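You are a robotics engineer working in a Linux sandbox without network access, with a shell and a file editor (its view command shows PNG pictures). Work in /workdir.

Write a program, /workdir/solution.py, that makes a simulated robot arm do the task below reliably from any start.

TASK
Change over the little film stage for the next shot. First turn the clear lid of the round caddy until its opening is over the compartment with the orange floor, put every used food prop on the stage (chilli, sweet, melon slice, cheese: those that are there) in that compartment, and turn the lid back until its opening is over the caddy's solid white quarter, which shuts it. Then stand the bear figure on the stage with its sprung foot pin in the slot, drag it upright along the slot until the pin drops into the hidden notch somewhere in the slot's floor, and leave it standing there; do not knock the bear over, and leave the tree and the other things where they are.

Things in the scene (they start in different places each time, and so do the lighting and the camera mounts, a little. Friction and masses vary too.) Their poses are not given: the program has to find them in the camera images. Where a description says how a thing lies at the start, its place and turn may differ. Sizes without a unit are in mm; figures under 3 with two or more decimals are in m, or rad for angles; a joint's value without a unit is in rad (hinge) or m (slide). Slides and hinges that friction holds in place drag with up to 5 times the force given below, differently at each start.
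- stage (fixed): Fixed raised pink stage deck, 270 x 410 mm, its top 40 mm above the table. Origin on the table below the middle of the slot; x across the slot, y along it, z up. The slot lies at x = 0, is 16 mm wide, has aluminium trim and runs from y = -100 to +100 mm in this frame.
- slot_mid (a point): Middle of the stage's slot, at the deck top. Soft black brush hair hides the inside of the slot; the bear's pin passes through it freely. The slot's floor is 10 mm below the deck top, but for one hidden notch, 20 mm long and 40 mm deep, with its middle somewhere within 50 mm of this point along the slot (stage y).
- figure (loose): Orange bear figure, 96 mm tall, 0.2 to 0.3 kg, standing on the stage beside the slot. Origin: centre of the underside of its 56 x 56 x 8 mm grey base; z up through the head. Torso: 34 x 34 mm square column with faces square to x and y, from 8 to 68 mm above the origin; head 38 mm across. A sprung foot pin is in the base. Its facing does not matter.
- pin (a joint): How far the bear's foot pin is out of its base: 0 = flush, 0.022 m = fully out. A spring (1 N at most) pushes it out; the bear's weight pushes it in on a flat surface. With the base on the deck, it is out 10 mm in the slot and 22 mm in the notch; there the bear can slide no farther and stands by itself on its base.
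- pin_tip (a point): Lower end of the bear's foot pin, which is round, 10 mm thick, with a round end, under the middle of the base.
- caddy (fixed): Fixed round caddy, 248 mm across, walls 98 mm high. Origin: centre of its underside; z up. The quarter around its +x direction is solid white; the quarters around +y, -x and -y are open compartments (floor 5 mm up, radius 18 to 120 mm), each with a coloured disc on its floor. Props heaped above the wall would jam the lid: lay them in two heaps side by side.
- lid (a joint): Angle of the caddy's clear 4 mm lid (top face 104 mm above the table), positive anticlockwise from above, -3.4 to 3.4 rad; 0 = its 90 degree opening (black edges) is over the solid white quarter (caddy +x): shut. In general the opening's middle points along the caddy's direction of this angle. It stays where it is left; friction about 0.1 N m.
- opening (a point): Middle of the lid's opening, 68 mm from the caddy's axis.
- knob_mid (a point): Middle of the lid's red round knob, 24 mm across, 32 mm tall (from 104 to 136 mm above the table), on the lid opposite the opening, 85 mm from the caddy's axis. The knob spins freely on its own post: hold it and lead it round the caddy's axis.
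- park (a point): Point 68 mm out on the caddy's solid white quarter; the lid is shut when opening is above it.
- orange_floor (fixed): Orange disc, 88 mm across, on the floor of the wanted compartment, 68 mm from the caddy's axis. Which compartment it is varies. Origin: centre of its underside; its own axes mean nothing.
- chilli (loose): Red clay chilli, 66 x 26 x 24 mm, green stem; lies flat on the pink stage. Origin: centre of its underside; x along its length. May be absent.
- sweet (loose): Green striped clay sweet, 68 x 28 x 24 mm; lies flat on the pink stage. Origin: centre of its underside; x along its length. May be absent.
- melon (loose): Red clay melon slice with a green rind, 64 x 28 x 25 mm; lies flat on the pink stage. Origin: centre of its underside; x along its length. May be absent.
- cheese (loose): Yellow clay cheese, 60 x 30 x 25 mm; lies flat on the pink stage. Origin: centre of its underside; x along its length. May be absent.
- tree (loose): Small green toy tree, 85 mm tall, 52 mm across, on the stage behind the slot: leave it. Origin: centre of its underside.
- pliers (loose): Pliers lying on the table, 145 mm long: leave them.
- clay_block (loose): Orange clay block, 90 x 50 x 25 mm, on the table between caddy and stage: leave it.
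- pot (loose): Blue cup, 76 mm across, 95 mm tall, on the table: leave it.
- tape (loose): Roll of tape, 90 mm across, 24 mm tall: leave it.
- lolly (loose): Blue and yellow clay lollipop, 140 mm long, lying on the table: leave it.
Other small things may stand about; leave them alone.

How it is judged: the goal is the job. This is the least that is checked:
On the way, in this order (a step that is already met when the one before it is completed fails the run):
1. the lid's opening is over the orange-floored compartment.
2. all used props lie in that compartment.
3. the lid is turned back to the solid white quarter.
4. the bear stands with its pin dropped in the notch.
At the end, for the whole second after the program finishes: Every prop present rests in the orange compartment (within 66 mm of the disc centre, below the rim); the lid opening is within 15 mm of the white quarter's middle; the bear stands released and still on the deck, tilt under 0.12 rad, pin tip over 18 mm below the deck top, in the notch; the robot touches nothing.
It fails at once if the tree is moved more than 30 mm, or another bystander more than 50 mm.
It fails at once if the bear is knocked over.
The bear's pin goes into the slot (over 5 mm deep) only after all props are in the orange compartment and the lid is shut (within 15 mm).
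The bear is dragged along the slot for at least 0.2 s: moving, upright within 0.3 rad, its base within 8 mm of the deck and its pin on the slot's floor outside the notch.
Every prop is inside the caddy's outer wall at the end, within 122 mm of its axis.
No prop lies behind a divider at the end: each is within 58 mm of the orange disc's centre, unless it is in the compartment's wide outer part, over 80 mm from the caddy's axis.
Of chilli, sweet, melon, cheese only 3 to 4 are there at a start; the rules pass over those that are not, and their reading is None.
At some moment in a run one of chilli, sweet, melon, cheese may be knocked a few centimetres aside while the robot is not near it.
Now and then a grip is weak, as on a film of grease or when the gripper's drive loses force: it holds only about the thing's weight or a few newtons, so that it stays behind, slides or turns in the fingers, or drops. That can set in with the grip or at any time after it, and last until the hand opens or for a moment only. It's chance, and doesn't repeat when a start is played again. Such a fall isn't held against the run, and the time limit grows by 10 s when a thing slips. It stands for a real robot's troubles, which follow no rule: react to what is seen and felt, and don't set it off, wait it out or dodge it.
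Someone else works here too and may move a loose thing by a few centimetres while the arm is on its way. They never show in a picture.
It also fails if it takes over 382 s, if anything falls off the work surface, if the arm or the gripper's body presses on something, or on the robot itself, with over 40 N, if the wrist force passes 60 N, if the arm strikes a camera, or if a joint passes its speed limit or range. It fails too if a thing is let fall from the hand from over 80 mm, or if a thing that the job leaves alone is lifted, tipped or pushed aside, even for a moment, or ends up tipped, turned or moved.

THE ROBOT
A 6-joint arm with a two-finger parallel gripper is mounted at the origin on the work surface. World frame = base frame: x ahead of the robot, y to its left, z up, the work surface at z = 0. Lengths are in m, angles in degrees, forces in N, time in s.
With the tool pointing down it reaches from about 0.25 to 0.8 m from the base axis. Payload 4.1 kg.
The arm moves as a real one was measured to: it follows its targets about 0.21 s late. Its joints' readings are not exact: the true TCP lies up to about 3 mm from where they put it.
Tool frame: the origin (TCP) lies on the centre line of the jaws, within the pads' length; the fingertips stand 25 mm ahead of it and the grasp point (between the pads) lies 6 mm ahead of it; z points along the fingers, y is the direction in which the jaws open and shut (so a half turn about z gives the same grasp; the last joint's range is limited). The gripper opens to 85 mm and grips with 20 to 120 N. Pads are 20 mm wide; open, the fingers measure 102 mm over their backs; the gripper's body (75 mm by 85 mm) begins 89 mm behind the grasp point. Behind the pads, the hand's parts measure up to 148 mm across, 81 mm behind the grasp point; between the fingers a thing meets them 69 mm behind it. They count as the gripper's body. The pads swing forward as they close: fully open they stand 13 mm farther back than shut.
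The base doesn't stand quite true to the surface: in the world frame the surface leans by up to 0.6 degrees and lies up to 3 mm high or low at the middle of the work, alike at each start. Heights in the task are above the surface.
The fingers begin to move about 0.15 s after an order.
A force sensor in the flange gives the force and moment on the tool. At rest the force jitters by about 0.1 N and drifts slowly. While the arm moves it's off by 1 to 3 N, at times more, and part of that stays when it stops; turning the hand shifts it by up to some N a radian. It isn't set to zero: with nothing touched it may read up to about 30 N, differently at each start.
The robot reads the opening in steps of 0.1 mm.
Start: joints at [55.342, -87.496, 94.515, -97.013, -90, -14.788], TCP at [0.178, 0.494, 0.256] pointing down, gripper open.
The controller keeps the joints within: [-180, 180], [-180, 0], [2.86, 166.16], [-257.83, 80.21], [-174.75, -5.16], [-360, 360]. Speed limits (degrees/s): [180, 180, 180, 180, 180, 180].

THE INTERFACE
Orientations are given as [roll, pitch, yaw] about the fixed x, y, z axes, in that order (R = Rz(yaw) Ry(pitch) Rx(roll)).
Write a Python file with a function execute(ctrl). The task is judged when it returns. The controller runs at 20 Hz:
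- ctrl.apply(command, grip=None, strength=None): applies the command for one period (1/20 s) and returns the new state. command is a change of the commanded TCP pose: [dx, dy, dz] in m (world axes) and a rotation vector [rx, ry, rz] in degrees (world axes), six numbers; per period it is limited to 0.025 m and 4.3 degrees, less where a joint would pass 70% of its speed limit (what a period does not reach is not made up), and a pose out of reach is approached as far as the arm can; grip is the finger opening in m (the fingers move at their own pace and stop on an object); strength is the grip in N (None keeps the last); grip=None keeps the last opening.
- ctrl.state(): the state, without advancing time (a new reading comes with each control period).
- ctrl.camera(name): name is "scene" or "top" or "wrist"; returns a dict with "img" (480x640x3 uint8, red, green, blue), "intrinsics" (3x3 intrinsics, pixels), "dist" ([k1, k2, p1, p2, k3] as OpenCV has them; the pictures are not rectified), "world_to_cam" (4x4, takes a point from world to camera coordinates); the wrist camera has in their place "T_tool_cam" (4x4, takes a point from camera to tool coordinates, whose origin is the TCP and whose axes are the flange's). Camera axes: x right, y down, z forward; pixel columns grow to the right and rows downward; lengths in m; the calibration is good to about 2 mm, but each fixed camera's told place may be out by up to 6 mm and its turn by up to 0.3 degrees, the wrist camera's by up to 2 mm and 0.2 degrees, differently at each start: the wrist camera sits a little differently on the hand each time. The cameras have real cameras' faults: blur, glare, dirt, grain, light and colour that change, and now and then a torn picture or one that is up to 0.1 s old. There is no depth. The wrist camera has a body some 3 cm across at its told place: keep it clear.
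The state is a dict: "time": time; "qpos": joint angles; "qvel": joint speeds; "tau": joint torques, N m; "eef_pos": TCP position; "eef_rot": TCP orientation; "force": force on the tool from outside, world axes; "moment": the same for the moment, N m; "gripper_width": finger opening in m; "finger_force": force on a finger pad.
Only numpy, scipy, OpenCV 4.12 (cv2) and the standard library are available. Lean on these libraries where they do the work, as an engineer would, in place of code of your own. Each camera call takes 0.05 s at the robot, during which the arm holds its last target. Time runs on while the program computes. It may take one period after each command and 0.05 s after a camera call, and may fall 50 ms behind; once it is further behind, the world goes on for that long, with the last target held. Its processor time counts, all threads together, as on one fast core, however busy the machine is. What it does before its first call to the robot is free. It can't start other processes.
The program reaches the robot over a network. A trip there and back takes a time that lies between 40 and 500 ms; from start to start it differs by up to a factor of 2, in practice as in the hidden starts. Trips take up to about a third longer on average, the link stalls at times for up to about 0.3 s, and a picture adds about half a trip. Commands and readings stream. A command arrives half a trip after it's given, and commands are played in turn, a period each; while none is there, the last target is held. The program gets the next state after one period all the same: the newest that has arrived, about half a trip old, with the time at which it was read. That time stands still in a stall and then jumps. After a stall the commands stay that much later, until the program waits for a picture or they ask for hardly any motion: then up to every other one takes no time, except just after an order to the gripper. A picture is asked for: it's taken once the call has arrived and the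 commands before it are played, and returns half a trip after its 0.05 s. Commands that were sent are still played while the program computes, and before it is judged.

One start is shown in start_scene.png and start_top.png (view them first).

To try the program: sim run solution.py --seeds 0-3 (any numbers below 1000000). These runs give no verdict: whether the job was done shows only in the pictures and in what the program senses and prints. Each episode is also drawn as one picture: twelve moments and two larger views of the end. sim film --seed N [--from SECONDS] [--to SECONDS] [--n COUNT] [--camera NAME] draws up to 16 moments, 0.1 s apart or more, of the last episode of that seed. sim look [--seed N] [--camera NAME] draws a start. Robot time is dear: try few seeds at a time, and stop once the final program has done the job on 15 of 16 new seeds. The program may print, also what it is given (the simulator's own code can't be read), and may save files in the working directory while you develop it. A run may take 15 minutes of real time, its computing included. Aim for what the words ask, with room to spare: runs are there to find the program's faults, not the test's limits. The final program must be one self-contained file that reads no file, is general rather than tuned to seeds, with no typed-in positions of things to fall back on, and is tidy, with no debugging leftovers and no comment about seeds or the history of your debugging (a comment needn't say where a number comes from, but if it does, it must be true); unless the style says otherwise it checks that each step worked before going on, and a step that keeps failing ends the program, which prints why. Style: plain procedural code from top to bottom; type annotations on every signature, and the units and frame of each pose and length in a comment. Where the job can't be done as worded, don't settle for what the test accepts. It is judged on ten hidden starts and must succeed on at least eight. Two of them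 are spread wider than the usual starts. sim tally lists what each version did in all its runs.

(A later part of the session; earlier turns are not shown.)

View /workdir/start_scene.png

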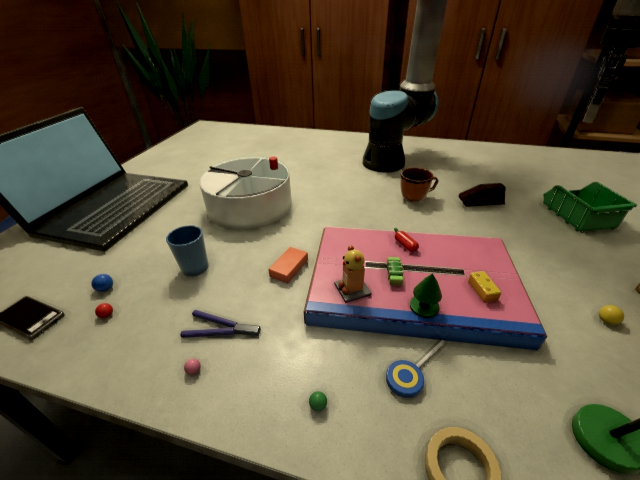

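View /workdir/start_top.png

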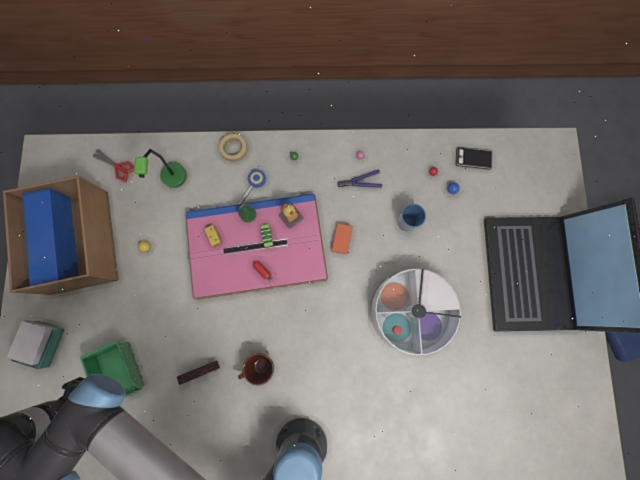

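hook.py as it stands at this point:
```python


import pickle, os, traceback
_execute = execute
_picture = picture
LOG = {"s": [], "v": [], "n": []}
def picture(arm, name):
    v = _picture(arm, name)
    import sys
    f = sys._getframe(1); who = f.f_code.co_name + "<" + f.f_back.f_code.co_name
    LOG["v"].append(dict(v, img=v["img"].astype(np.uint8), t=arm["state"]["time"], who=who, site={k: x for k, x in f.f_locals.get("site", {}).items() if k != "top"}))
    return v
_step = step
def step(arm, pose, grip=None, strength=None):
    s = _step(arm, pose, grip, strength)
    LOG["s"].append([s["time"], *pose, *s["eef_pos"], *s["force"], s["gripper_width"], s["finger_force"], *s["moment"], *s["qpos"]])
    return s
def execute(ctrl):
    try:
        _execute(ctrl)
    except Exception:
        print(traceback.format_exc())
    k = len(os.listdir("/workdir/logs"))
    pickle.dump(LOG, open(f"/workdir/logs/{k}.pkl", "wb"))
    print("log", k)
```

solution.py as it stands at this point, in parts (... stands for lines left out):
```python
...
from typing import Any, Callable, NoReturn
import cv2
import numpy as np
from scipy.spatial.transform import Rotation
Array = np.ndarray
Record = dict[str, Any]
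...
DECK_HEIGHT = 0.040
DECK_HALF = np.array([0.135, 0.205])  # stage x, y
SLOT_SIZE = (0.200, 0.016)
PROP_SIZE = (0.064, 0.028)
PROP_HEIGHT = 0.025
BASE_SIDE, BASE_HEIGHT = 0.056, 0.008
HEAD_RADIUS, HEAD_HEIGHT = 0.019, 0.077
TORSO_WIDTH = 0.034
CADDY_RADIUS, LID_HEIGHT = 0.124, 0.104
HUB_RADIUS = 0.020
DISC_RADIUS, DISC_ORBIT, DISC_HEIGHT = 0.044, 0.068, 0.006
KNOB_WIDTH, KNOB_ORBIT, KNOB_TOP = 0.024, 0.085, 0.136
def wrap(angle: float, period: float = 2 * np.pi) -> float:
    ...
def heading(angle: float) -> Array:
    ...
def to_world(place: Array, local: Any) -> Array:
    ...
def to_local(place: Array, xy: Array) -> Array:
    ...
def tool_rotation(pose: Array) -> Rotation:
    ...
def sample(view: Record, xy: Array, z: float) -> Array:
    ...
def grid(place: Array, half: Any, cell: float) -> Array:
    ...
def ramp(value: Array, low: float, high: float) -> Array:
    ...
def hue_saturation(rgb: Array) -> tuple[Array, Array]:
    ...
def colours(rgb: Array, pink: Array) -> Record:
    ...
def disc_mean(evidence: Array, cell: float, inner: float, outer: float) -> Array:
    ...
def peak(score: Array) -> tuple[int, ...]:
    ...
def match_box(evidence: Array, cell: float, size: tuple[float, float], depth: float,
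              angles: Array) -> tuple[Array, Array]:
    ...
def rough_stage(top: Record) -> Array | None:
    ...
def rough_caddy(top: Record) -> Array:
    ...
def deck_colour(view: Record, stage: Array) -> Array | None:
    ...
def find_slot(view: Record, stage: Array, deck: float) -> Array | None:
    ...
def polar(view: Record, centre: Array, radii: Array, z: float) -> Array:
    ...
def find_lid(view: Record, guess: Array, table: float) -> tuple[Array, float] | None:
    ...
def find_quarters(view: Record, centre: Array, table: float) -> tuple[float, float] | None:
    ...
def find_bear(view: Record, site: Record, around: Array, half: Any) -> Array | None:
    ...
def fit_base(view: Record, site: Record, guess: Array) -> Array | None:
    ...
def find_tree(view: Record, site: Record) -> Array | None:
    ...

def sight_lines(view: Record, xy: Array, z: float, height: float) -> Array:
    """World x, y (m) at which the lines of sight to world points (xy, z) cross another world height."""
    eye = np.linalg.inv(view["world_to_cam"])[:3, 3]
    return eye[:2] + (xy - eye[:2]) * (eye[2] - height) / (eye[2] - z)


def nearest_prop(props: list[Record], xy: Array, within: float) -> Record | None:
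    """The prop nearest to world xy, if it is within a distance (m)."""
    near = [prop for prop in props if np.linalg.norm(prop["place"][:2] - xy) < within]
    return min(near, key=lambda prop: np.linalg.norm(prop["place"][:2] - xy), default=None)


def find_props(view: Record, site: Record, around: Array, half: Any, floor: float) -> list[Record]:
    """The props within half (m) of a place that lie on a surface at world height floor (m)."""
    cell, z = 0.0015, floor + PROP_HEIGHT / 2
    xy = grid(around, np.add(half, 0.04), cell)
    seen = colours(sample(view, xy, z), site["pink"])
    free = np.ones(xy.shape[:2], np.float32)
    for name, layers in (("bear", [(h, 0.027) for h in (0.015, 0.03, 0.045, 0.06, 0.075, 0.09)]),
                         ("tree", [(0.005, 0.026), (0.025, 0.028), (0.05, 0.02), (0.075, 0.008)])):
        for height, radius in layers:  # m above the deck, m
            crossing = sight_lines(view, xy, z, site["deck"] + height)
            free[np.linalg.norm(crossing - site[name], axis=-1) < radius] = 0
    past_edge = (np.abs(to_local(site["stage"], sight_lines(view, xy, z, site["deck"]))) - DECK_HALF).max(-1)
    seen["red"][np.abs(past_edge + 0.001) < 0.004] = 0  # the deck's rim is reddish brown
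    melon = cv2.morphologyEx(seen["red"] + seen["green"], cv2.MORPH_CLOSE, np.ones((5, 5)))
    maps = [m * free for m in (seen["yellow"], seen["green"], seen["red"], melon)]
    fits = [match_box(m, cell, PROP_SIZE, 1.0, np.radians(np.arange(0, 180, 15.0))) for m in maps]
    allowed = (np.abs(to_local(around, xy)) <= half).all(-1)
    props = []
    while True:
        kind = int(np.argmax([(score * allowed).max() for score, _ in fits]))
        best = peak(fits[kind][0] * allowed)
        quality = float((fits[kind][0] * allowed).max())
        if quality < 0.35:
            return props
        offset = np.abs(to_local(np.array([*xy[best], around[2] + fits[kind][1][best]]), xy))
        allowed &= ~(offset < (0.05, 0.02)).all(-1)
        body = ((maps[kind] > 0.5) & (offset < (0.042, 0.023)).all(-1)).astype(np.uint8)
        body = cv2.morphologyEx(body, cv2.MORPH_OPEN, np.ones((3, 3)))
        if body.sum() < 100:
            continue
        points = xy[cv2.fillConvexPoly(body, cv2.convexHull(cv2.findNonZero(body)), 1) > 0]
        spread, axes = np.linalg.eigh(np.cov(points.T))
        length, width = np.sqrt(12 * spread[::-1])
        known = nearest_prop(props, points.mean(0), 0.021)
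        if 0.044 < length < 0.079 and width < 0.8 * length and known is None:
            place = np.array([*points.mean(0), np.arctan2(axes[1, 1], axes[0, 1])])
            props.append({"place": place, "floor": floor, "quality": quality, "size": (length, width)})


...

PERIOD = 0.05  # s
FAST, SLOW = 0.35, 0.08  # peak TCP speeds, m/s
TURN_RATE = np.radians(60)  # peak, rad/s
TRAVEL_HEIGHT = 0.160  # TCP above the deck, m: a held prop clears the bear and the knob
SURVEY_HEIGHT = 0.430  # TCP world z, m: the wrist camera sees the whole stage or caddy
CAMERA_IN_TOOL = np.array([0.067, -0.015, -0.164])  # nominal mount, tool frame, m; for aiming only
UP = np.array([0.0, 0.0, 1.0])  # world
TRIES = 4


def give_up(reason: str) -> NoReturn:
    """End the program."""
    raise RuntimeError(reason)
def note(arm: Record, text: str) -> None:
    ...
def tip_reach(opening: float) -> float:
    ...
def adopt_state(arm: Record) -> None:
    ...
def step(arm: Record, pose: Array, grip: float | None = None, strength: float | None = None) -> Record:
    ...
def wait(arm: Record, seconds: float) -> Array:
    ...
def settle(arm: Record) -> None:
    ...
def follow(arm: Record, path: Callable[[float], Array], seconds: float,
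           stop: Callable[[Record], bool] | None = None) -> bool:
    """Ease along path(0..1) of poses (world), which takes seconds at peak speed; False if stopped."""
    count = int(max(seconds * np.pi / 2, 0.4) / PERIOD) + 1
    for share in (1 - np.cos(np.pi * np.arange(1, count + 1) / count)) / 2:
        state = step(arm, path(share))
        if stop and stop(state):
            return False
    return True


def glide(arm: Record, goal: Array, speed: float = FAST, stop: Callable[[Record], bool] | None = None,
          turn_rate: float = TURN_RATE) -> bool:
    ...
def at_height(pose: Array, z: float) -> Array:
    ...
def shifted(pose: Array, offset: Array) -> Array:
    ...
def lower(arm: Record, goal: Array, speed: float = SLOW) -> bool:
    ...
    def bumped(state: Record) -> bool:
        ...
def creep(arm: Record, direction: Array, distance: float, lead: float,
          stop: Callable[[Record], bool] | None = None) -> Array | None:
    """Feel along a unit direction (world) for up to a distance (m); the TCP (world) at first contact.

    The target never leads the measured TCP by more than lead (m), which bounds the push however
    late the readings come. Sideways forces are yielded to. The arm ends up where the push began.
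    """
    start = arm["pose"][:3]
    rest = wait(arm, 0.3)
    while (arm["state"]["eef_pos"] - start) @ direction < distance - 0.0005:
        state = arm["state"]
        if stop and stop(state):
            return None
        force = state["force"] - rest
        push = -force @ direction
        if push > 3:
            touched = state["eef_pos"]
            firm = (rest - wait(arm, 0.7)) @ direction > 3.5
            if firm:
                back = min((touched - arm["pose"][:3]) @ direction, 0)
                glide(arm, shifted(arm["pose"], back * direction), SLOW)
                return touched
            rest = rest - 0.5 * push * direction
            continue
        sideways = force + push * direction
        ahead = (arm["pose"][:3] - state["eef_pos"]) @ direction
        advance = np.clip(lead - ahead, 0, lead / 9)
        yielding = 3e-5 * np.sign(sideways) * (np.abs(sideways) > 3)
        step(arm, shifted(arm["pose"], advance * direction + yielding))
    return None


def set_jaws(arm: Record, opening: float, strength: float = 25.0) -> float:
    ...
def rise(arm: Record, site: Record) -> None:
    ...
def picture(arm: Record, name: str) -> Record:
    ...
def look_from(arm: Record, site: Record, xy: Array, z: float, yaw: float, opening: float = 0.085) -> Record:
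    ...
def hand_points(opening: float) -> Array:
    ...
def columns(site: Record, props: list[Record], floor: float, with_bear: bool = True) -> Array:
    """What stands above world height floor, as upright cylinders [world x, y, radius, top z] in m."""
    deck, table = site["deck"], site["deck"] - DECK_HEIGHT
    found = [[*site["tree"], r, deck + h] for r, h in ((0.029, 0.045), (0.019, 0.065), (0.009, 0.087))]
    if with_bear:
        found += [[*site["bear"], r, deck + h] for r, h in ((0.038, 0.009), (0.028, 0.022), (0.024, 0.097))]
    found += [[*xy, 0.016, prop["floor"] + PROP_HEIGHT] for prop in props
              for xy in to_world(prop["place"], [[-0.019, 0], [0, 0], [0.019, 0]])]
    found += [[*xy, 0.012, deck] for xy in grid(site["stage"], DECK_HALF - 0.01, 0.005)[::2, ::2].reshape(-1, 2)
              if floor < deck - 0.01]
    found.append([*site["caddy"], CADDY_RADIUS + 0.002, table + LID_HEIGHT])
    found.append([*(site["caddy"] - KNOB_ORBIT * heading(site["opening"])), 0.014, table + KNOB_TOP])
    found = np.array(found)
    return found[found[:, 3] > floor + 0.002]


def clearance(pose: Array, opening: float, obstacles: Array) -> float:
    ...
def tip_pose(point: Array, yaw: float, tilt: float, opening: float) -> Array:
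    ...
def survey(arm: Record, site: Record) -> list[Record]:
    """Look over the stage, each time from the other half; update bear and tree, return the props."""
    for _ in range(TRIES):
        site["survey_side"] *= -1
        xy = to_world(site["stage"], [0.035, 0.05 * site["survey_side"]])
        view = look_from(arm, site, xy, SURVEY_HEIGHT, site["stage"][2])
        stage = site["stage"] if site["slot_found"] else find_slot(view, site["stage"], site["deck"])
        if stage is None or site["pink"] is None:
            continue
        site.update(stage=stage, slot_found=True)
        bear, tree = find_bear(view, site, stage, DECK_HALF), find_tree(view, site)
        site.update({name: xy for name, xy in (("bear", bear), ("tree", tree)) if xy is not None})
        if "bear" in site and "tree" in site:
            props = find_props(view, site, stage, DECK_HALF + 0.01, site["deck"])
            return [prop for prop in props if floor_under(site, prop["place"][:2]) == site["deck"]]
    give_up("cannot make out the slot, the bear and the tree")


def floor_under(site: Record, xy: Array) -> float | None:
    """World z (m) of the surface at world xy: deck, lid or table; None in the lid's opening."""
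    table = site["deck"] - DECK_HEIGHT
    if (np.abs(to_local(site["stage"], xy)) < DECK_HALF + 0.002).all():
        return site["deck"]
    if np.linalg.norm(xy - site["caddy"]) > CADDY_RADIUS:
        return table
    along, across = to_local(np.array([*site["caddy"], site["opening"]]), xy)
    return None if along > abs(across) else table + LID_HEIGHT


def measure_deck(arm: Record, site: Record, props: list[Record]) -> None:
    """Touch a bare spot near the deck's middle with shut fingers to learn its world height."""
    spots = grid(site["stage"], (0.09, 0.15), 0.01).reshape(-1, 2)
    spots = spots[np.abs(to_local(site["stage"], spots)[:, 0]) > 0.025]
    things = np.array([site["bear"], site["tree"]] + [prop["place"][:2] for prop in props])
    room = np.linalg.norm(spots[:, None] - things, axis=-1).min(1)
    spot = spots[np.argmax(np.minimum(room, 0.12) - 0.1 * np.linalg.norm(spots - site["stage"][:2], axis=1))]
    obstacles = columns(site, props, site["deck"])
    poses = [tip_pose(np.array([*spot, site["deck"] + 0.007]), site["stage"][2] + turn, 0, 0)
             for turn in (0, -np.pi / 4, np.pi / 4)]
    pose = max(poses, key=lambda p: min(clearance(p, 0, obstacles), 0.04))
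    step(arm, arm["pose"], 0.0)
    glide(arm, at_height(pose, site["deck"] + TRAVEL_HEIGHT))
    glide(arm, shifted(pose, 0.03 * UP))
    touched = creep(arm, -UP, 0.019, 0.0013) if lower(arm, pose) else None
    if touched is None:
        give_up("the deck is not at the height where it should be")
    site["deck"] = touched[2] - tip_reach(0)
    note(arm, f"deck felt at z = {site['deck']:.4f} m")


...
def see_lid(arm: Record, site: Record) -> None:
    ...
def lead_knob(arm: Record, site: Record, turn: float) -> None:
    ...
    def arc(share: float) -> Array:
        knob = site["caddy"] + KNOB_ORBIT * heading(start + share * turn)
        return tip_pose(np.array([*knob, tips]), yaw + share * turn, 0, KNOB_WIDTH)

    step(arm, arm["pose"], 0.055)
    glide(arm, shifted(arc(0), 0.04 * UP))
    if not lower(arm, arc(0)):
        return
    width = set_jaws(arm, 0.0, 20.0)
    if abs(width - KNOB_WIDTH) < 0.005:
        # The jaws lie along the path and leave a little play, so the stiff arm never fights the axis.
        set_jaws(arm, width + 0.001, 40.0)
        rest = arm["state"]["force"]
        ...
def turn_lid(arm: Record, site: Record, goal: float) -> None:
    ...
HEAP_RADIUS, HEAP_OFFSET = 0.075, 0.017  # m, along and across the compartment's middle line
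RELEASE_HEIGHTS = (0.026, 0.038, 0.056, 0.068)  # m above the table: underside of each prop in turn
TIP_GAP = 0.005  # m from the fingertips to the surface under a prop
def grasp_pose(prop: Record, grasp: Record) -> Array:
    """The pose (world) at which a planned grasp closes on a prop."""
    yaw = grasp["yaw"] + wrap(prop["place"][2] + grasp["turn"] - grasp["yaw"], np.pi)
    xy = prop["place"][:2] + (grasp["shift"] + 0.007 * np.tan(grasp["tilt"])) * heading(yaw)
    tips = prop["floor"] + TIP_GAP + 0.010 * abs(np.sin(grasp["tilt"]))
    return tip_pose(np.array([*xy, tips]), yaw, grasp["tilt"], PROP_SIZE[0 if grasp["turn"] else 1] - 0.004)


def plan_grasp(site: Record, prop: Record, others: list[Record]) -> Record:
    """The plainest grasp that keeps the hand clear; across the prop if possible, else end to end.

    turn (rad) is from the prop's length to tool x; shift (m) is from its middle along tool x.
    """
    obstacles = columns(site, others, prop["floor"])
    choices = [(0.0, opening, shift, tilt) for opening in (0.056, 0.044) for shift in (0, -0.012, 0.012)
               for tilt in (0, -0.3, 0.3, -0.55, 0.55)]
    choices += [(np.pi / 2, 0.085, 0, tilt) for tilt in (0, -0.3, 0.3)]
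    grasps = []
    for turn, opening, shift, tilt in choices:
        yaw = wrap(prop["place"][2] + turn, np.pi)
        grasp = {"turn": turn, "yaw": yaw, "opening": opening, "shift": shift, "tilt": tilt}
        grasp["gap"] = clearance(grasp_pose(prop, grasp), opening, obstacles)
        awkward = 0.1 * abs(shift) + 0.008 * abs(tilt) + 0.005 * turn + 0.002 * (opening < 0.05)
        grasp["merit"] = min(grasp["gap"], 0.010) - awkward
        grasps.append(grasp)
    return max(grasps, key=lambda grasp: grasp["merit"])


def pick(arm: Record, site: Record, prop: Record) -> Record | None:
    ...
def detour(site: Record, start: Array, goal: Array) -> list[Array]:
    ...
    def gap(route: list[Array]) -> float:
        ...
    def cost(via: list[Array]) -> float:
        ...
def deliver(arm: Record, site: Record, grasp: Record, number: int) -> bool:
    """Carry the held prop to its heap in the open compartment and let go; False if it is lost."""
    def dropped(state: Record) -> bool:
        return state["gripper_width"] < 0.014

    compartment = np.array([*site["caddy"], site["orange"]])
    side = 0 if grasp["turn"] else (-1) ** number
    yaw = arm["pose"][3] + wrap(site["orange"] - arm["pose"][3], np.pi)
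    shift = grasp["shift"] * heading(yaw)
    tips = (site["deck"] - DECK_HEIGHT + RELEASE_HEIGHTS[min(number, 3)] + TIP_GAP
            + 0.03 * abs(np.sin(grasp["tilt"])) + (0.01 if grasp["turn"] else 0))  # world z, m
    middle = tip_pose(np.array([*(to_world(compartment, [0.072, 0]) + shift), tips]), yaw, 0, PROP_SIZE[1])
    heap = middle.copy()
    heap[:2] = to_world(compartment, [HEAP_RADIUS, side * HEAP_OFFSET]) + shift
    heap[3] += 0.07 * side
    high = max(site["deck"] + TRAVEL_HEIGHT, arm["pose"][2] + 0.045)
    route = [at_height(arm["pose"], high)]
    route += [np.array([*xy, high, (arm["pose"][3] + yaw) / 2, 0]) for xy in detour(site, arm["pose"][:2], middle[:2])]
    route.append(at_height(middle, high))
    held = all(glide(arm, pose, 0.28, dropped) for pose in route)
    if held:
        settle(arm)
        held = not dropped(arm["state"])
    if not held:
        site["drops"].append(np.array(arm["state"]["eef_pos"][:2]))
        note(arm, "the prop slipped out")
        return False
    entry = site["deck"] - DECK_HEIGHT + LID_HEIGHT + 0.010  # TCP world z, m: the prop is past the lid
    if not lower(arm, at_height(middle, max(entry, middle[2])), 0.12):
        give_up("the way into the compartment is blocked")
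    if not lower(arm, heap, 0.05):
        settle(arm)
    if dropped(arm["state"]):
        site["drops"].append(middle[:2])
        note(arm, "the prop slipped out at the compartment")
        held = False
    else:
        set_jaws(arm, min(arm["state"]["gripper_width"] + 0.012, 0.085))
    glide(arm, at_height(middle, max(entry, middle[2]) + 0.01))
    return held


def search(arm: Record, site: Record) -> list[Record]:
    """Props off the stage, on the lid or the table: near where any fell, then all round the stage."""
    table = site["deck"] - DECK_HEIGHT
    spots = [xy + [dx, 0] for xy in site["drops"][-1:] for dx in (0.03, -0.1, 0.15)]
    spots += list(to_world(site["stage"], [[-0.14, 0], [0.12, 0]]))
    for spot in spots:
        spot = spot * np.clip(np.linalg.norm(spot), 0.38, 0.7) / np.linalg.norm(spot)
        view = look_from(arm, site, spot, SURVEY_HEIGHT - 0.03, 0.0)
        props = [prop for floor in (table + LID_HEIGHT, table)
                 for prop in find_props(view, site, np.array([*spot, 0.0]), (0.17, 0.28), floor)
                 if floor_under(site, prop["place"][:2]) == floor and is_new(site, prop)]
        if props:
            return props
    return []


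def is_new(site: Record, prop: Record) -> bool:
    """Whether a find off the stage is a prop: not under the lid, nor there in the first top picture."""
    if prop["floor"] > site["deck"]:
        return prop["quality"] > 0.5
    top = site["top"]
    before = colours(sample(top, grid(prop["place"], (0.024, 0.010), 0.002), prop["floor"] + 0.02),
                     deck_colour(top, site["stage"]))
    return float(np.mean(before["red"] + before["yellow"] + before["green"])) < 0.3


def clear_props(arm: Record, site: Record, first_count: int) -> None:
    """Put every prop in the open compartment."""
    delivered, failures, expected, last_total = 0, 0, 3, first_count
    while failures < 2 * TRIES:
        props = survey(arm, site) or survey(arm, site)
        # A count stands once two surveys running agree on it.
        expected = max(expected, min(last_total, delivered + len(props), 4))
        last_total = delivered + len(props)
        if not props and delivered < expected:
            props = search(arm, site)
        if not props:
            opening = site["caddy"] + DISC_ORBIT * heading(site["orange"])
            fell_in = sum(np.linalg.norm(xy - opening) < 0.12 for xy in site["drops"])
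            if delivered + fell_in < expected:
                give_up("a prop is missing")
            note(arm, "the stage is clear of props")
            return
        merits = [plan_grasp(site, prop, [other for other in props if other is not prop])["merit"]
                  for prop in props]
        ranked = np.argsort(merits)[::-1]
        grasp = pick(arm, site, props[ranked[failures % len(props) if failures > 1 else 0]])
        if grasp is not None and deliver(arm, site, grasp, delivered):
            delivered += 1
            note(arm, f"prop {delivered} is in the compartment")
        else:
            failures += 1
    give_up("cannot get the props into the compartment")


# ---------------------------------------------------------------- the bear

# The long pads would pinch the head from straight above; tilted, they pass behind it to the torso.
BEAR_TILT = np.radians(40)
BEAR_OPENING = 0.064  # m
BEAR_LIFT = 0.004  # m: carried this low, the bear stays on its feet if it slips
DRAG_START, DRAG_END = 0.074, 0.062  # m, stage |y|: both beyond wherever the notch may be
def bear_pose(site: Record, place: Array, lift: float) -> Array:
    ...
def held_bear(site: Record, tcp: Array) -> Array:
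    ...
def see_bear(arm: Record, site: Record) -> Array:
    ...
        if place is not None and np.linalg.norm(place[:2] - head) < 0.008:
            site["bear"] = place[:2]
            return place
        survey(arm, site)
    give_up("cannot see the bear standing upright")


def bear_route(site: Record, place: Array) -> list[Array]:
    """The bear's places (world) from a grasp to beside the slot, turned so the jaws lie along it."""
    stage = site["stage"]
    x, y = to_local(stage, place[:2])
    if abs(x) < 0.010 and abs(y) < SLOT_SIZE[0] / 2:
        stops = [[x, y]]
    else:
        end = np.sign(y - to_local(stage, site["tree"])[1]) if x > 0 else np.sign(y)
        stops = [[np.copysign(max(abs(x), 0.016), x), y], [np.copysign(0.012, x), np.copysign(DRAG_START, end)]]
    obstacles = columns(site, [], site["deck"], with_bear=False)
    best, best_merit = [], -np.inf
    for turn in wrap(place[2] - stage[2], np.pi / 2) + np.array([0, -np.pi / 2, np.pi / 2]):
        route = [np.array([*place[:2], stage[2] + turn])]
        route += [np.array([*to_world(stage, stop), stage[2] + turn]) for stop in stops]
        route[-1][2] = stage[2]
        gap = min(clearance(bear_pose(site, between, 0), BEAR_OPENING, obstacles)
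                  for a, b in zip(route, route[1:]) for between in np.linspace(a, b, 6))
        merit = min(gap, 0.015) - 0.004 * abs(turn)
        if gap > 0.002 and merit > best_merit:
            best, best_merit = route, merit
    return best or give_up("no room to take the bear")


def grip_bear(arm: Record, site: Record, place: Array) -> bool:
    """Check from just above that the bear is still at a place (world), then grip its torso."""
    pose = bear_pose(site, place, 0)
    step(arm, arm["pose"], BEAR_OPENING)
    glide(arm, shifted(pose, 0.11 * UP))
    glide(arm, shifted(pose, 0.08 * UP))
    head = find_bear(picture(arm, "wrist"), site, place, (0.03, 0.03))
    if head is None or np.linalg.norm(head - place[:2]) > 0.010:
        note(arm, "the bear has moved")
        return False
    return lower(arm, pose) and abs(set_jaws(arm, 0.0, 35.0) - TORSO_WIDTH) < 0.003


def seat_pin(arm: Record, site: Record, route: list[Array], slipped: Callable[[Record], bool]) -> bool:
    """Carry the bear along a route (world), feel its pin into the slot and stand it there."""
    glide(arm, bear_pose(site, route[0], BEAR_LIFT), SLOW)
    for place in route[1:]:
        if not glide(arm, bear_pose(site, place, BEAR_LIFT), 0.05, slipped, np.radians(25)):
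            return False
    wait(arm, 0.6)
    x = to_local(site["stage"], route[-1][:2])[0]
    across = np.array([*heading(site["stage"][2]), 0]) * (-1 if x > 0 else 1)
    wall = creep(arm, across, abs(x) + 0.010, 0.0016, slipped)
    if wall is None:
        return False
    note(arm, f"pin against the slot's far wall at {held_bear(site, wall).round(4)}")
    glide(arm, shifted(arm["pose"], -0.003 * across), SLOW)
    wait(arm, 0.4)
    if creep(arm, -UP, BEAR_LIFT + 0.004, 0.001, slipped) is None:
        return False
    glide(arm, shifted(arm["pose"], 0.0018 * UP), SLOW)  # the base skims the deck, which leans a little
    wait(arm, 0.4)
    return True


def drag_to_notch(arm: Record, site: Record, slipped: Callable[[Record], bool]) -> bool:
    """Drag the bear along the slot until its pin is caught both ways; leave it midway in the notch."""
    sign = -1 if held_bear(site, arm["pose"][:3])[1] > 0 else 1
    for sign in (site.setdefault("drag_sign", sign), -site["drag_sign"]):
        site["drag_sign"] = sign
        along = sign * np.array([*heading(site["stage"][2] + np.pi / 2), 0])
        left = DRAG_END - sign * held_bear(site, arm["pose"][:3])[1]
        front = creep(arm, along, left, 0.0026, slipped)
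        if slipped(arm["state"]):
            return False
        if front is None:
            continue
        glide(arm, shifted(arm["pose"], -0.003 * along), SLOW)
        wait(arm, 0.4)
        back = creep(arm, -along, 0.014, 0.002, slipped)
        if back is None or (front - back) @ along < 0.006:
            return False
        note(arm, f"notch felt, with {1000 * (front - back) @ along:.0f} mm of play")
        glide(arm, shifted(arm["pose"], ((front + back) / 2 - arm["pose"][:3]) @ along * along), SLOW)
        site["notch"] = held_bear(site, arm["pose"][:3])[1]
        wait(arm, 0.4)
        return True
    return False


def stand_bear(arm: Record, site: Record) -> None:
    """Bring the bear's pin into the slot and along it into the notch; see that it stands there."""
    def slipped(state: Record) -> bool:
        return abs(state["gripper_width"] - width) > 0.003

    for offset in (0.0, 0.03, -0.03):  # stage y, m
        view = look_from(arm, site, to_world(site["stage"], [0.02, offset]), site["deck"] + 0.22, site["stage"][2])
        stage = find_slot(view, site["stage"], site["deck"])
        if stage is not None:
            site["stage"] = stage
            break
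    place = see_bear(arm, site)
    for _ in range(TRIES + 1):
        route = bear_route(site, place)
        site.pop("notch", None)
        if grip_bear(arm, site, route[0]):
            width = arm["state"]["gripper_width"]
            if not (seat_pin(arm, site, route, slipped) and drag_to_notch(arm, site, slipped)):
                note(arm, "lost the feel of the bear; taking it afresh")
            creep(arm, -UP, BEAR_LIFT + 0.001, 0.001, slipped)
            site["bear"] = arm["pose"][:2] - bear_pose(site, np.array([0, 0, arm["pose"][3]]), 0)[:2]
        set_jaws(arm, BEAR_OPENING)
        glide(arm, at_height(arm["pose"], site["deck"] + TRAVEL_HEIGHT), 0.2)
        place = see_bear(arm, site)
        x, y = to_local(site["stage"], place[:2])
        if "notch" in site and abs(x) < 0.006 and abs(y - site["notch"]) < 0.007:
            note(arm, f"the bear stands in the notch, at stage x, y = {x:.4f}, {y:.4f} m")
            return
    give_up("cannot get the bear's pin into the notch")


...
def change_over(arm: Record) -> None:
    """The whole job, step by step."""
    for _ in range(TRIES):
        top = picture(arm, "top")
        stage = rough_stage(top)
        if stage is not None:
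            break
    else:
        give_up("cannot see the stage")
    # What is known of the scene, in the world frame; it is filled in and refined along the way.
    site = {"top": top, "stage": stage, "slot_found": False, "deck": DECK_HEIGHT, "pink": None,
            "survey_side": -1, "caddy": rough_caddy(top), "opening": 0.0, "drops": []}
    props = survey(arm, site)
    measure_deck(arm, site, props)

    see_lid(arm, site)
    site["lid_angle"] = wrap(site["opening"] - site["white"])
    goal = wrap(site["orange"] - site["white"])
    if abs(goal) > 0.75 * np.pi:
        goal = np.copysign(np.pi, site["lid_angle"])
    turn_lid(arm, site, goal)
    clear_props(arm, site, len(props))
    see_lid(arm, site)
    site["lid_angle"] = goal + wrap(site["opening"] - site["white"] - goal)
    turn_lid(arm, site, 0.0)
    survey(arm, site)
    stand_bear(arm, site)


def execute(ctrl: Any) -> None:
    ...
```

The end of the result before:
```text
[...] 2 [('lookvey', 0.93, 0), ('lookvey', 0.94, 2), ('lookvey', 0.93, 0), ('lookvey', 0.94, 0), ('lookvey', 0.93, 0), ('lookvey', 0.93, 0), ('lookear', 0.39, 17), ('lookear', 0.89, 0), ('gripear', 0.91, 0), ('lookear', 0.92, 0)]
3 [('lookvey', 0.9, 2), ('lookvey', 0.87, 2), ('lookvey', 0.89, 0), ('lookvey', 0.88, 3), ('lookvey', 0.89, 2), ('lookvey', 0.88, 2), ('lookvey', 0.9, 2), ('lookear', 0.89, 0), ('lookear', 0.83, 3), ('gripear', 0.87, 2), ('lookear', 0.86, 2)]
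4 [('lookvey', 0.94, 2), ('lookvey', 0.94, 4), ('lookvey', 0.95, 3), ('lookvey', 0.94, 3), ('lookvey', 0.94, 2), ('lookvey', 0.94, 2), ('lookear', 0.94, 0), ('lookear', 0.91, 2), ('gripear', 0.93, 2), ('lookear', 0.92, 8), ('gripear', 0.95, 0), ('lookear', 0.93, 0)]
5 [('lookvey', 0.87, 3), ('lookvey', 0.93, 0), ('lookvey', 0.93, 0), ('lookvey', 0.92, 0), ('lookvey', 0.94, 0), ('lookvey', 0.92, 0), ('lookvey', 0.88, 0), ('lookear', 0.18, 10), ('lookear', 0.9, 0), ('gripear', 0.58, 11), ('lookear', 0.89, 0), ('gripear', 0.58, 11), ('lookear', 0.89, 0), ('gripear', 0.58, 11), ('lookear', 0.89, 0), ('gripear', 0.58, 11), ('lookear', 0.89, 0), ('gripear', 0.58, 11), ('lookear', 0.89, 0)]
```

```bash
cd /workdir; cat > ed.py <<'E'
s=open('solution.py').read()
def rep(a,b):
    global s
    assert s.count(a)==1,(s.count(a),a)
    s=s.replace(a,b)
def func(name,new):
    global s
    a=s.index(f'def {name}(');b=s.index('\n\n\n',a)
    s=s[:a]+new.strip('\n')+s[b:]
def save(): open('solution.py','w').write(s)
E
cat > e1.py <<'E'
from ed import *
func('find_props','''
def prop_maps(view: Record, site: Record, xy: Array, z: float) -> list[Array]:
    """Maps (at world xy, z) of the cheese's, sweet's, chilli's and melon's colours, less bear and tree."""
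    seen = colours(sample(view, xy, z), site["pink"])
    free = np.ones(xy.shape[:2], np.float32)
    for name, layers in (("bear", [(h, 0.027) for h in (0.015, 0.03, 0.045, 0.06, 0.075, 0.09)]),
                         ("tree", [(0.005, 0.026), (0.025, 0.028), (0.05, 0.02), (0.075, 0.008)])):
        for height, radius in layers:  # m above the deck, m
            crossing = sight_lines(view, xy, z, site["deck"] + height)
            free[np.linalg.norm(crossing - site[name], axis=-1) < radius] = 0
    rim = past_deck_edge(site, sight_lines(view, xy, z, site["deck"]))
    seen["red"][np.abs(rim + 0.001) < 0.004] = 0  # the deck's rim is reddish brown
    melon = cv2.morphologyEx(seen["red"] + seen["green"], cv2.MORPH_CLOSE, np.ones((5, 5)))
    return [evidence * free for evidence in (seen["yellow"], seen["green"], seen["red"], melon)]


def outline_prop(evidence: Array, xy: Array, cell: float, guess: Array) -> Array | None:
    """The place (world) of the patch in a map at a guessed place, if it has a prop's size."""
    offset = np.abs(to_local(guess, xy))
    body = ((evidence > 0.5) & (offset < (0.040, 0.020)).all(-1)).astype(np.uint8)
    body = cv2.morphologyEx(body, cv2.MORPH_OPEN, np.ones((3, 3)))
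    if body.sum() * cell ** 2 < 0.0002:
        return None
    points = xy[cv2.fillConvexPoly(body, cv2.convexHull(cv2.findNonZero(body)), 1) > 0]
    spread, axes = np.linalg.eigh(np.cov(points.T))
    width, length = np.sqrt(12 * spread)
    if not (0.044 < length < 0.077 and width < 0.8 * length):
        return None
    return np.array([*points.mean(0), np.arctan2(axes[1, 1], axes[0, 1])])


def find_props(view: Record, site: Record, around: Array, half: Any, floor: float) -> list[Record]:
    """The props within half (m) of a place, taken to lie on a surface at world height floor (m)."""
    cell = 0.0015
    xy = grid(around, np.add(half, 0.04), cell)
    maps = prop_maps(view, site, xy, floor + PROP_HEIGHT / 2)
    fits = [match_box(m, cell, PROP_SIZE, 1.0, np.radians(np.arange(0, 180, 10.0))) for m in maps]
    scores = np.array([score for score, _ in fits]) * (np.abs(to_local(around, xy)) <= half).all(-1)
    props = []
    while scores.max() > 0.38:
        kind, row, col = peak(scores)
        quality = float(scores.max())
        guess = np.array([*xy[row, col], around[2] + fits[kind][1][row, col]])
        scores[:, (np.abs(to_local(guess, xy)) < (0.05, 0.022)).all(-1)] = 0
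        place = outline_prop(maps[kind], xy, cell, guess)
        if place is not None and nearest_prop(props, place[:2], 0.024) is None:
            props.append({"place": place, "floor": floor, "quality": quality})
    return props


def find_clutter(view: Record, site: Record, prop: Record) -> Array:
    """Other things on the table round a prop, as upright cylinders [world x, y, radius, top z] in m."""
    cell, z = 0.002, prop["floor"] + PROP_HEIGHT / 2
    xy = grid(prop["place"], (0.07, 0.09), cell)
    rgb = sample(view, xy, z)
    taken = (hue_saturation(rgb)[1] > 0.25) | (rgb.max(-1) < 0.3 * np.median(rgb.max(-1)))
    taken &= (np.abs(to_local(prop["place"], xy)) > (0.037, 0.019)).any(-1) & (rgb.max(-1) > 0)
    for height in (prop["floor"], site["deck"]):
        taken &= past_deck_edge(site, sight_lines(view, xy, z, height)) > 0.003
    taken = cv2.morphologyEx(taken.astype(np.uint8), cv2.MORPH_OPEN, np.ones((3, 3)))
    bulky = cv2.morphologyEx(taken, cv2.MORPH_OPEN, cv2.getStructuringElement(cv2.MORPH_ELLIPSE, (28, 28)))
    tops = prop["floor"] + np.where(bulky, 0.10, 0.04)
    return np.dstack([xy, np.full(tops.shape, 0.002), tops])[::2, ::2][taken[::2, ::2] > 0]
''')
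rep('def nearest_prop(','''def past_deck_edge(site: Record, xy: Array) -> Array:
    """How far (m) world points xy lie outside the deck's edge; negative on the deck."""
    return (np.abs(to_local(site["stage"], xy)) - DECK_HALF).max(-1)


def nearest_prop(''')
rep('if (np.abs(to_local(site["stage"], xy)) < DECK_HALF + 0.002).all():','if past_deck_edge(site, xy) < 0.003:')
# arm room
func('clearance','''
def arm_room(pose: Array) -> float:
    """How far (m) the arm at a pose (world) is from folding onto its shoulder or stretching straight."""
    fingers = tool_rotation(pose).apply([0, 0, 1])
    wrist = pose[:3] - TOOL_LENGTH * fingers
    pan = np.arctan2(wrist[1], wrist[0]) - np.arcsin(min(WRIST_SIDE / np.hypot(*wrist[:2]), 1))
    side = np.array([*heading(pan + np.pi / 2), 0])
    link = np.cross(fingers, side)
    forearm_end = wrist - WRIST_SIDE * side - WRIST_LINK * link / np.linalg.norm(link)
    span = np.linalg.norm(forearm_end - SHOULDER_HEIGHT * UP)
    return min(span - 0.18, 0.81 - span)


def clearance(pose: Array, opening: float, obstacles: Array) -> float:
    """Least gap (m) of the hand, at a pose (world) or straight above it, to cylinders; or the arm's room."""
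    points = (tool_rotation(pose).apply(hand_points(opening)) + pose[:3])[:, None]
    beside = np.linalg.norm(points[..., :2] - obstacles[:, :2], axis=-1) - obstacles[:, 2]
    return min(np.maximum(beside, points[..., 2] - obstacles[:, 3]).min(), arm_room(pose))
''')
rep('''UP = np.array''','''# The arm's links, m: shoulder above the base, the wrist's two offsets, wrist centre to TCP.
SHOULDER_HEIGHT, WRIST_SIDE, WRIST_LINK, TOOL_LENGTH = 0.1625, 0.133, 0.100, 0.283
UP = np.array''')
rep('''    found += [[*xy, 0.012, deck] for xy in grid(site["stage"], DECK_HALF - 0.01, 0.005)[::2, ::2].reshape(-1, 2)
              if floor < deck - 0.01]
''','''    found += [[*xy, 0.011, deck] for xy in grid(site["stage"], DECK_HALF - 0.01, 0.005).reshape(-1, 2)
              if past_deck_edge(site, xy) > -0.012]
''') if 0 else None
rep('''    found += [[*xy, 0.012, deck] for xy in grid(site["stage"], DECK_HALF - 0.01, 0.005)[::2, ::2].reshape(-1, 2)
              if floor < deck - 0.01]
''','''    edge = grid(site["stage"], DECK_HALF - 0.015, 0.01)
    found += [[*xy, 0.016, deck] for xy in edge[past_deck_edge(site, edge) > -0.02]]
''')
rep('''    start = arm["pose"][:3]
    rest = wait(arm, 0.3)
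''','''    start = arm["pose"][:3]
    rest = wait(arm, 0.3)
    until = arm["state"]["time"] + 5 + 1.5 * distance / lead
''')
rep('''        if stop and stop(state):
            return None
''','''        if state["time"] > until or (stop and stop(state)):
            return None
''')
rep("0.019, 0.0013)","0.019, 0.0011)")
rep('''        set_jaws(arm, width + 0.001, 40.0)
''','''        set_jaws(arm, KNOB_WIDTH + 0.0015, 20.0)
''')
rep('''def plan_grasp(site: Record, prop: Record, others: list[Record]) -> Record:''','''def plan_grasp(prop: Record, obstacles: Array) -> Record:''')
rep('''    obstacles = columns(site, others, prop["floor"])
    choices''','''    choices''')
rep("for shift in (0, -0.012, 0.012)\n","for shift in (0, -0.01, 0.01, -0.018, 0.018)\n")
rep("awkward = 0.1 * abs(shift)","awkward = 0.2 * abs(shift)")
func('pick','''
def doubted(site: Record, xy: Array) -> bool:
    """Whether a failed close look counts: not if the thing has been seen at this world xy again since."""
    fresh = all(np.linalg.norm(xy - earlier) > 0.004 for earlier in site["doubts"])
    site["doubts"].append(xy)
    return fresh


def aim(arm: Record, site: Record, prop: Record) -> tuple[Record, Record] | None:
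    """Look at a prop from straight above; return it as now seen, and the grasp for it."""
    floor, place = prop["floor"], prop["place"]
    yaw = wrap(place[2], np.pi)
    view = look_from(arm, site, place[:2] + 0.02 * heading(yaw),
                     max(floor, site["deck"]) + TRAVEL_HEIGHT + 0.02, yaw)
    bear = find_bear(view, site, np.array([*site["bear"], 0.0]), (0.05, 0.05))
    if bear is not None:
        site["bear"] = bear
    for _ in range(2):  # from afar, a prop that has fallen beside the deck can seem to lie on it
        props = find_props(view, site, place, (0.09, 0.09), floor)
        prop = nearest_prop(props, place[:2], 0.06)
        floor = None if prop is None else floor_under(site, prop["place"][:2])
        if floor is None:
            return None
        if floor == prop["floor"]:
            break
    obstacles = columns(site, prop, props)
    if prop["floor"] < site["deck"]:
        obstacles = np.vstack([obstacles, find_clutter(view, site, prop)])
    return prop, plan_grasp(prop, obstacles)


def pick(arm: Record, site: Record, prop: Record, grasp: Record) -> bool:
    """Check from close by that a prop is still in place, then grip it; True if it is held."""
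    floor = prop["floor"]
    pose = grasp_pose(prop, grasp)
    step(arm, arm["pose"], grasp["opening"])
    glide(arm, at_height(pose, max(floor, site["deck"]) + TRAVEL_HEIGHT - 0.02))
    glide(arm, shifted(pose, 0.032 * UP))
    close = find_props(picture(arm, "wrist"), site, prop["place"], (0.02, 0.02), floor)
    close = nearest_prop(close, prop["place"][:2], 0.008)
    if close is not None and abs(wrap(close["place"][2] - prop["place"][2], np.pi)) < 0.25:
        pose = (pose + grasp_pose(close, grasp)) / 2
    elif doubted(site, prop["place"][:2]):
        note(arm, "the prop seems to have moved")
        return False
    if floor == site["deck"]:
        arrived = lower(arm, pose, 0.05)
    else:  # this surface's height has not been felt
        arrived = lower(arm, shifted(pose, 0.003 * UP), 0.05) and creep(arm, -UP, 0.022, 0.0011) is not None
        swing = tip_reach(grasp["width"]) - tip_reach(grasp["opening"])
        glide(arm, shifted(arm["pose"], (TIP_GAP + swing) * UP), SLOW)
    if arrived and set_jaws(arm, 0.0) > 0.016:
        return True
    note(arm, "missed the prop")
    set_jaws(arm, grasp["opening"])
    return False
''')
rep('''grasp["tilt"], PROP_SIZE[0 if grasp["turn"] else 1] - 0.004)''','''grasp["tilt"], grasp["width"])''')
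rep('''        grasp = {"turn": turn, "yaw": yaw, "opening": opening, "shift": shift, "tilt": tilt}
''','''        grasp = {"turn": turn, "yaw": yaw, "opening": opening, "shift": shift, "tilt": tilt,
                 "width": PROP_SIZE[0 if turn else 1] - 0.004}
''')
func('columns','''
def columns(site: Record, target: Record | None, props: list[Record]) -> Array:
    """What stands round a target prop, as upright cylinders [world x, y, radius, top z] in m.

    With no target it is the bear that is to be taken, and it is left out.
    """
    deck, table = site["deck"], site["deck"] - DECK_HEIGHT
    found = [[*site["tree"], r, deck + h] for r, h in ((0.029, 0.045), (0.019, 0.065), (0.009, 0.087))]
    if target is not None:
        found += [[*site["bear"], r, deck + h] for r, h in ((0.038, 0.009), (0.028, 0.022), (0.024, 0.097))]
    found += [[*xy, 0.016, prop["floor"] + PROP_HEIGHT] for prop in props if prop is not target
              for xy in to_world(prop["place"], [[-0.019, 0], [0, 0], [0.019, 0]])]
    edge = grid(site["stage"], DECK_HALF - 0.015, 0.01)
    found += [[*xy, 0.016, deck] for xy in edge[past_deck_edge(site, edge) > -0.02]]
    found.append([*site["caddy"], CADDY_RADIUS + 0.002, table + LID_HEIGHT])
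    found.append([*(site["caddy"] - KNOB_ORBIT * heading(site["opening"])), 0.014, table + KNOB_TOP])
    found = np.array(found)
    return found[found[:, 3] > (deck if target is None else target["floor"]) + 0.002]
''')
rep('obstacles = columns(site, props, site["deck"])','obstacles = columns(site, {"floor": site["deck"]}, props)')
rep('''    if not lower(arm, heap, 0.05):
        settle(arm)
''','''    if not (lower(arm, heap, 0.05) or lower(arm, shifted(middle, 0.015 * UP), 0.03)):
        settle(arm)
''')
func('search','''
def search(arm: Record, site: Record) -> list[Record]:
    """Stray props on the lid, the deck or the table: near where one fell, then all round the stage."""
    table = site["deck"] - DECK_HEIGHT
    spots = [[*(xy + [0, dy]), -np.pi / 2] for xy in site["drops"][-1:] for dy in (-0.07, 0.08)]
    spots += [[*to_world(site["stage"], [0, y]), site["stage"][2] - np.pi / 2] for y in (0.17, -0.02, -0.21)]
    for spot in np.array(spots):  # places (world) of the camera
        spot[:2] *= np.clip(np.linalg.norm(spot[:2]), 0.38, 0.66) / np.linalg.norm(spot[:2])
        view = look_from(arm, site, spot[:2], SURVEY_HEIGHT - 0.02, spot[2])
        around = np.array([*to_world(spot, [-0.04, 0]), spot[2]])
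        props = [prop for floor in (table + LID_HEIGHT, site["deck"], table)
                 for prop in find_props(view, site, around, (0.13, 0.28), floor)
                 if floor_under(site, prop["place"][:2]) == floor and is_stray(site, prop)]
        if props:
            return props
    return []
''')
func('is_new','''
def is_stray(site: Record, prop: Record) -> bool:
    """Whether a find is a prop: a good fit and, on the table, not there in the first top picture."""
    top = site["top"]
    before = colours(sample(top, grid(prop["place"], (0.024, 0.010), 0.002), prop["floor"] + 0.02), top["pink"])
    bystander = prop["floor"] < site["deck"] and np.mean(before["red"] + before["yellow"] + before["green"]) > 0.4
    return prop["quality"] > 0.52 and not bystander
''')
func('clear_props','''
def clear_props(arm: Record, site: Record, first_count: int) -> None:
    """Put every prop in the open compartment."""
    delivered, failures, counts = 0, 0, [first_count]
    while failures < 2 * TRIES:
        props = survey(arm, site) or survey(arm, site)
        counts.append(min(delivered + len(props), 4))
        if not props and delivered < max(3, *counts):
            props = search(arm, site)
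        if not props:
            opening = site["caddy"] + DISC_ORBIT * heading(site["orange"])
            fell_in = sum(np.linalg.norm(xy - opening) < 0.12 for xy in site["drops"])
            if delivered + fell_in < max(3, sorted(counts)[-2]):  # a count stands if it was seen twice
                give_up("a prop is missing")
            note(arm, "the stage is clear of props")
            return
        props.sort(key=lambda prop: -plan_grasp(prop, columns(site, prop, props[:]))["merit"])
        target = aim(arm, site, props[failures // 2 % len(props)])
        if target is None or target[1]["gap"] < -0.001:
            note(arm, "the prop is not there, or there is no room for the fingers")
            failures += 1
        elif pick(arm, site, *target) and deliver(arm, site, target[1], delivered):
            delivered += 1
            note(arm, f"prop {delivered} is in the compartment")
        else:
            failures += 1
    give_up("cannot get the props into the compartment")
''')
rep('''        props.sort(key=lambda prop: -plan_grasp(prop, columns(site, prop, props[:]))["merit"])
        target = aim(arm, site, props[failures // 2 % len(props)])
''','''        merits = [plan_grasp(prop, columns(site, prop, props))["merit"] for prop in props]
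        target = aim(arm, site, props[np.argsort(merits)[::-1][failures // 2 % len(props)]])
''')
# bear
func('held_bear','''
def held_bear(arm: Record, site: Record) -> Array:
    """Where the held bear is (stage x, y in m)."""
    offset = bear_pose(site, np.array([0, 0, arm["pose"][3]]), 0)[:2]
    return to_local(site["stage"], arm["pose"][:2] - offset)
''')
func('bear_route','''
def bear_route(site: Record, place: Array) -> list[Array]:
    """The bear's places (world) from a grasp to beside the slot; yaw is that of the hand on it.

    Where there is room, the jaws end up along the slot, so that a pad pushes the bear squarely.
    """
    stage = site["stage"]
    x, y = to_local(stage, place[:2])
    if abs(x) < 0.010 and abs(y) < SLOT_SIZE[0] / 2:
        stops = [[x, y]]
    else:
        end = np.copysign(DRAG_START, y - to_local(stage, site["tree"])[1] if x > 0 else y)
        stops = [[np.copysign(max(abs(x), 0.016), x), y], [np.copysign(0.012, x), end]]
    obstacles = columns(site, None, [])
    best, best_merit = [], -np.inf
    for first in wrap(place[2] - stage[2], np.pi / 2) + np.pi / 2 * np.arange(-2, 3):
        for last in np.radians([0, -25, 25, -50, 50, -90, 90]):
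            route = [np.array([*to_world(stage, stop), stage[2] + first]) for stop in [[x, y], *stops]]
            route[-1][2] = stage[2] + last
            swept = route + [np.array([*to_world(stage, [0, end]), stage[2] + last])
                             for end in (-DRAG_END, DRAG_END)]
            gap = min(clearance(bear_pose(site, between, 0), BEAR_OPENING, obstacles)
                      for a, b in zip(swept, swept[1:]) for between in np.linspace(a, b, 4))
            merit = min(gap, 0.015) - 0.002 * abs(first - last) - 0.006 * abs(last)
            if gap > 0.002 and merit > best_merit:
                best, best_merit = route, merit
    return best or give_up("no room to take the bear")
''')
rep('''    if head is None or np.linalg.norm(head - place[:2]) > 0.010:
        note(arm, "the bear has moved")
        return False
''','''    if (head is None or (np.abs(to_local(place, head)) > (0.014, 0.008)).any()) and doubted(site, place[:2]):
        note(arm, "the bear seems to have moved")
        return False
''')
rep('''    wall = creep(arm, across, abs(x) + 0.010, 0.0016, slipped)
    if wall is None:
        return False
    note(arm, f"pin against the slot's far wall at {held_bear(site, wall).round(4)}")
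''','''    if creep(arm, across, abs(x) + 0.009, 0.0016, slipped) is None:
        return False
    note(arm, f"pin felt against the slot's wall at stage x = {held_bear(arm, site)[0]:.4f} m")
''')
import ed
ed.s=ed.s.replace('held_bear(site, arm["pose"][:3])','held_bear(arm, site)')
rep('''site["bear"] = arm["pose"][:2] - bear_pose(site, np.array([0, 0, arm["pose"][3]]), 0)[:2]''','''site["bear"] = to_world(site["stage"], held_bear(arm, site))''')
rep('"drops": []}','"drops": [], "doubts": []}')
rep('''    # What is known''','''    top["pink"] = deck_colour(top, stage)
    # What is known''')
save()
E
python3 e1.py; cat > t4.py <<'E'
import pickle,time,glob
from solution import *
for k in range(len(glob.glob('logs/*'))):
    L=pickle.load(open(f'logs/{k}.pkl','rb'));o=[]
    for v in L['v']:
        v['img']=v['img'].astype(np.float32);st=v['site']
        if 'bear' in st and 'survey' in v['who']:
            t=time.process_time();P=find_props(v,st,st['stage'],DECK_HALF+.01,st['deck']);t1=time.process_time()
            G=[plan_grasp(p,columns(st,p,P)) for p in P]
            o.append([(round(p['quality'],2),round(g['gap']*1000),g['opening'],g['shift'],g['tilt']) if g['merit']<0.0099 else round(p['quality'],2) for p,g in zip(P,G)]);tt=(t1-t,time.process_time()-t1)
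        if 'see_bear' in v['who'] and o:
            pl=fit_base(v,st,st['bear']);t=time.process_time();r=bear_route(st,pl);print(k,o,np.round(tt,2),np.degrees([r[0][2]-st['stage'][2],r[-1][2]-st['stage'][2]]).round(),round(time.process_time()-t,2));o=[]
E
python3 t4.py; python3 - <<'E'
import pickle
from solution import *
L=pickle.load(open('/workdir/logs/1.pkl','rb'));v=L['v'][14];v['img']=v['img'].astype(np.float32);st=v['site']
P=find_props(v,st,np.array([.6,.43,0]),(.12,.12),st['deck']-.04);print(P)
c=find_clutter(v,st,P[0]);print(len(c),to_local(P[0]['place'],c[:,:2]).min(0),to_local(P[0]['place'],c[:,:2]).max(0));print(plan_grasp(P[0],np.vstack([c,columns(st,P[0],P)])))
E
```

```text
0 [[(0.85, 12, 0.056, 0.018, 0), 0.83, 0.8, 0.76], [0.82, 0.82, (0.79, 16, 0.056, -0.01, 0)], [0.83, 0.8], [0.81], [], [], []] [0.4 0. ] [-15.   0.] 0.08
1 [[0.85, 0.79], [0.84], [], [], [], [], []] [0.38 0.  ] [-40.   0.] 0.08
2 [[0.79, 0.74, 0.72], [0.68, 0.59], [0.71], [], [], []] [0.39 0.  ] [-35.   0.] 0.08
3 [[0.9, 0.84, (0.76, 11, 0.056, -0.018, 0), 0.71], [0.87, 0.83, (0.74, 10, 0.056, -0.018, 0)], [0.89, 0.82], [0.86], [], [], []] [0.39 0.  ] [-15.   0.] 0.07
4 [[0.84, 0.74, 0.62], [0.82, 0.73], [0.84], [], [], []] [0.34 0.  ] [14.  0.] 0.08
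5 [[0.82, 0.78, 0.77, 0.66], [0.83, 0.77, 0.77], [0.82, 0.78], [0.83], [], [], []] [0.4 0. ] [-9.  0.] 0.08
[{'place': array([0.60202667, 0.45504833, 0.83011262]), 'floor': np.float64(-0.005277089776071206), 'quality': 0.7209276556968689}, {'place': array([0.60664445, 0.48282013, 1.91376068]), 'floor': np.float64(-0.005277089776071206), 'quality': 0.5453674793243408}]
56 [0.018 0.018] [0.046 0.046]
{'turn': 0.0, 'yaw': np.float64(0.8301126237250731), 'opening': 0.056, 'shift': -0.01, 'tilt': 0, 'width': 0.024, 'gap': np.float64(0.010795355676139227), 'merit': 0.008}
```

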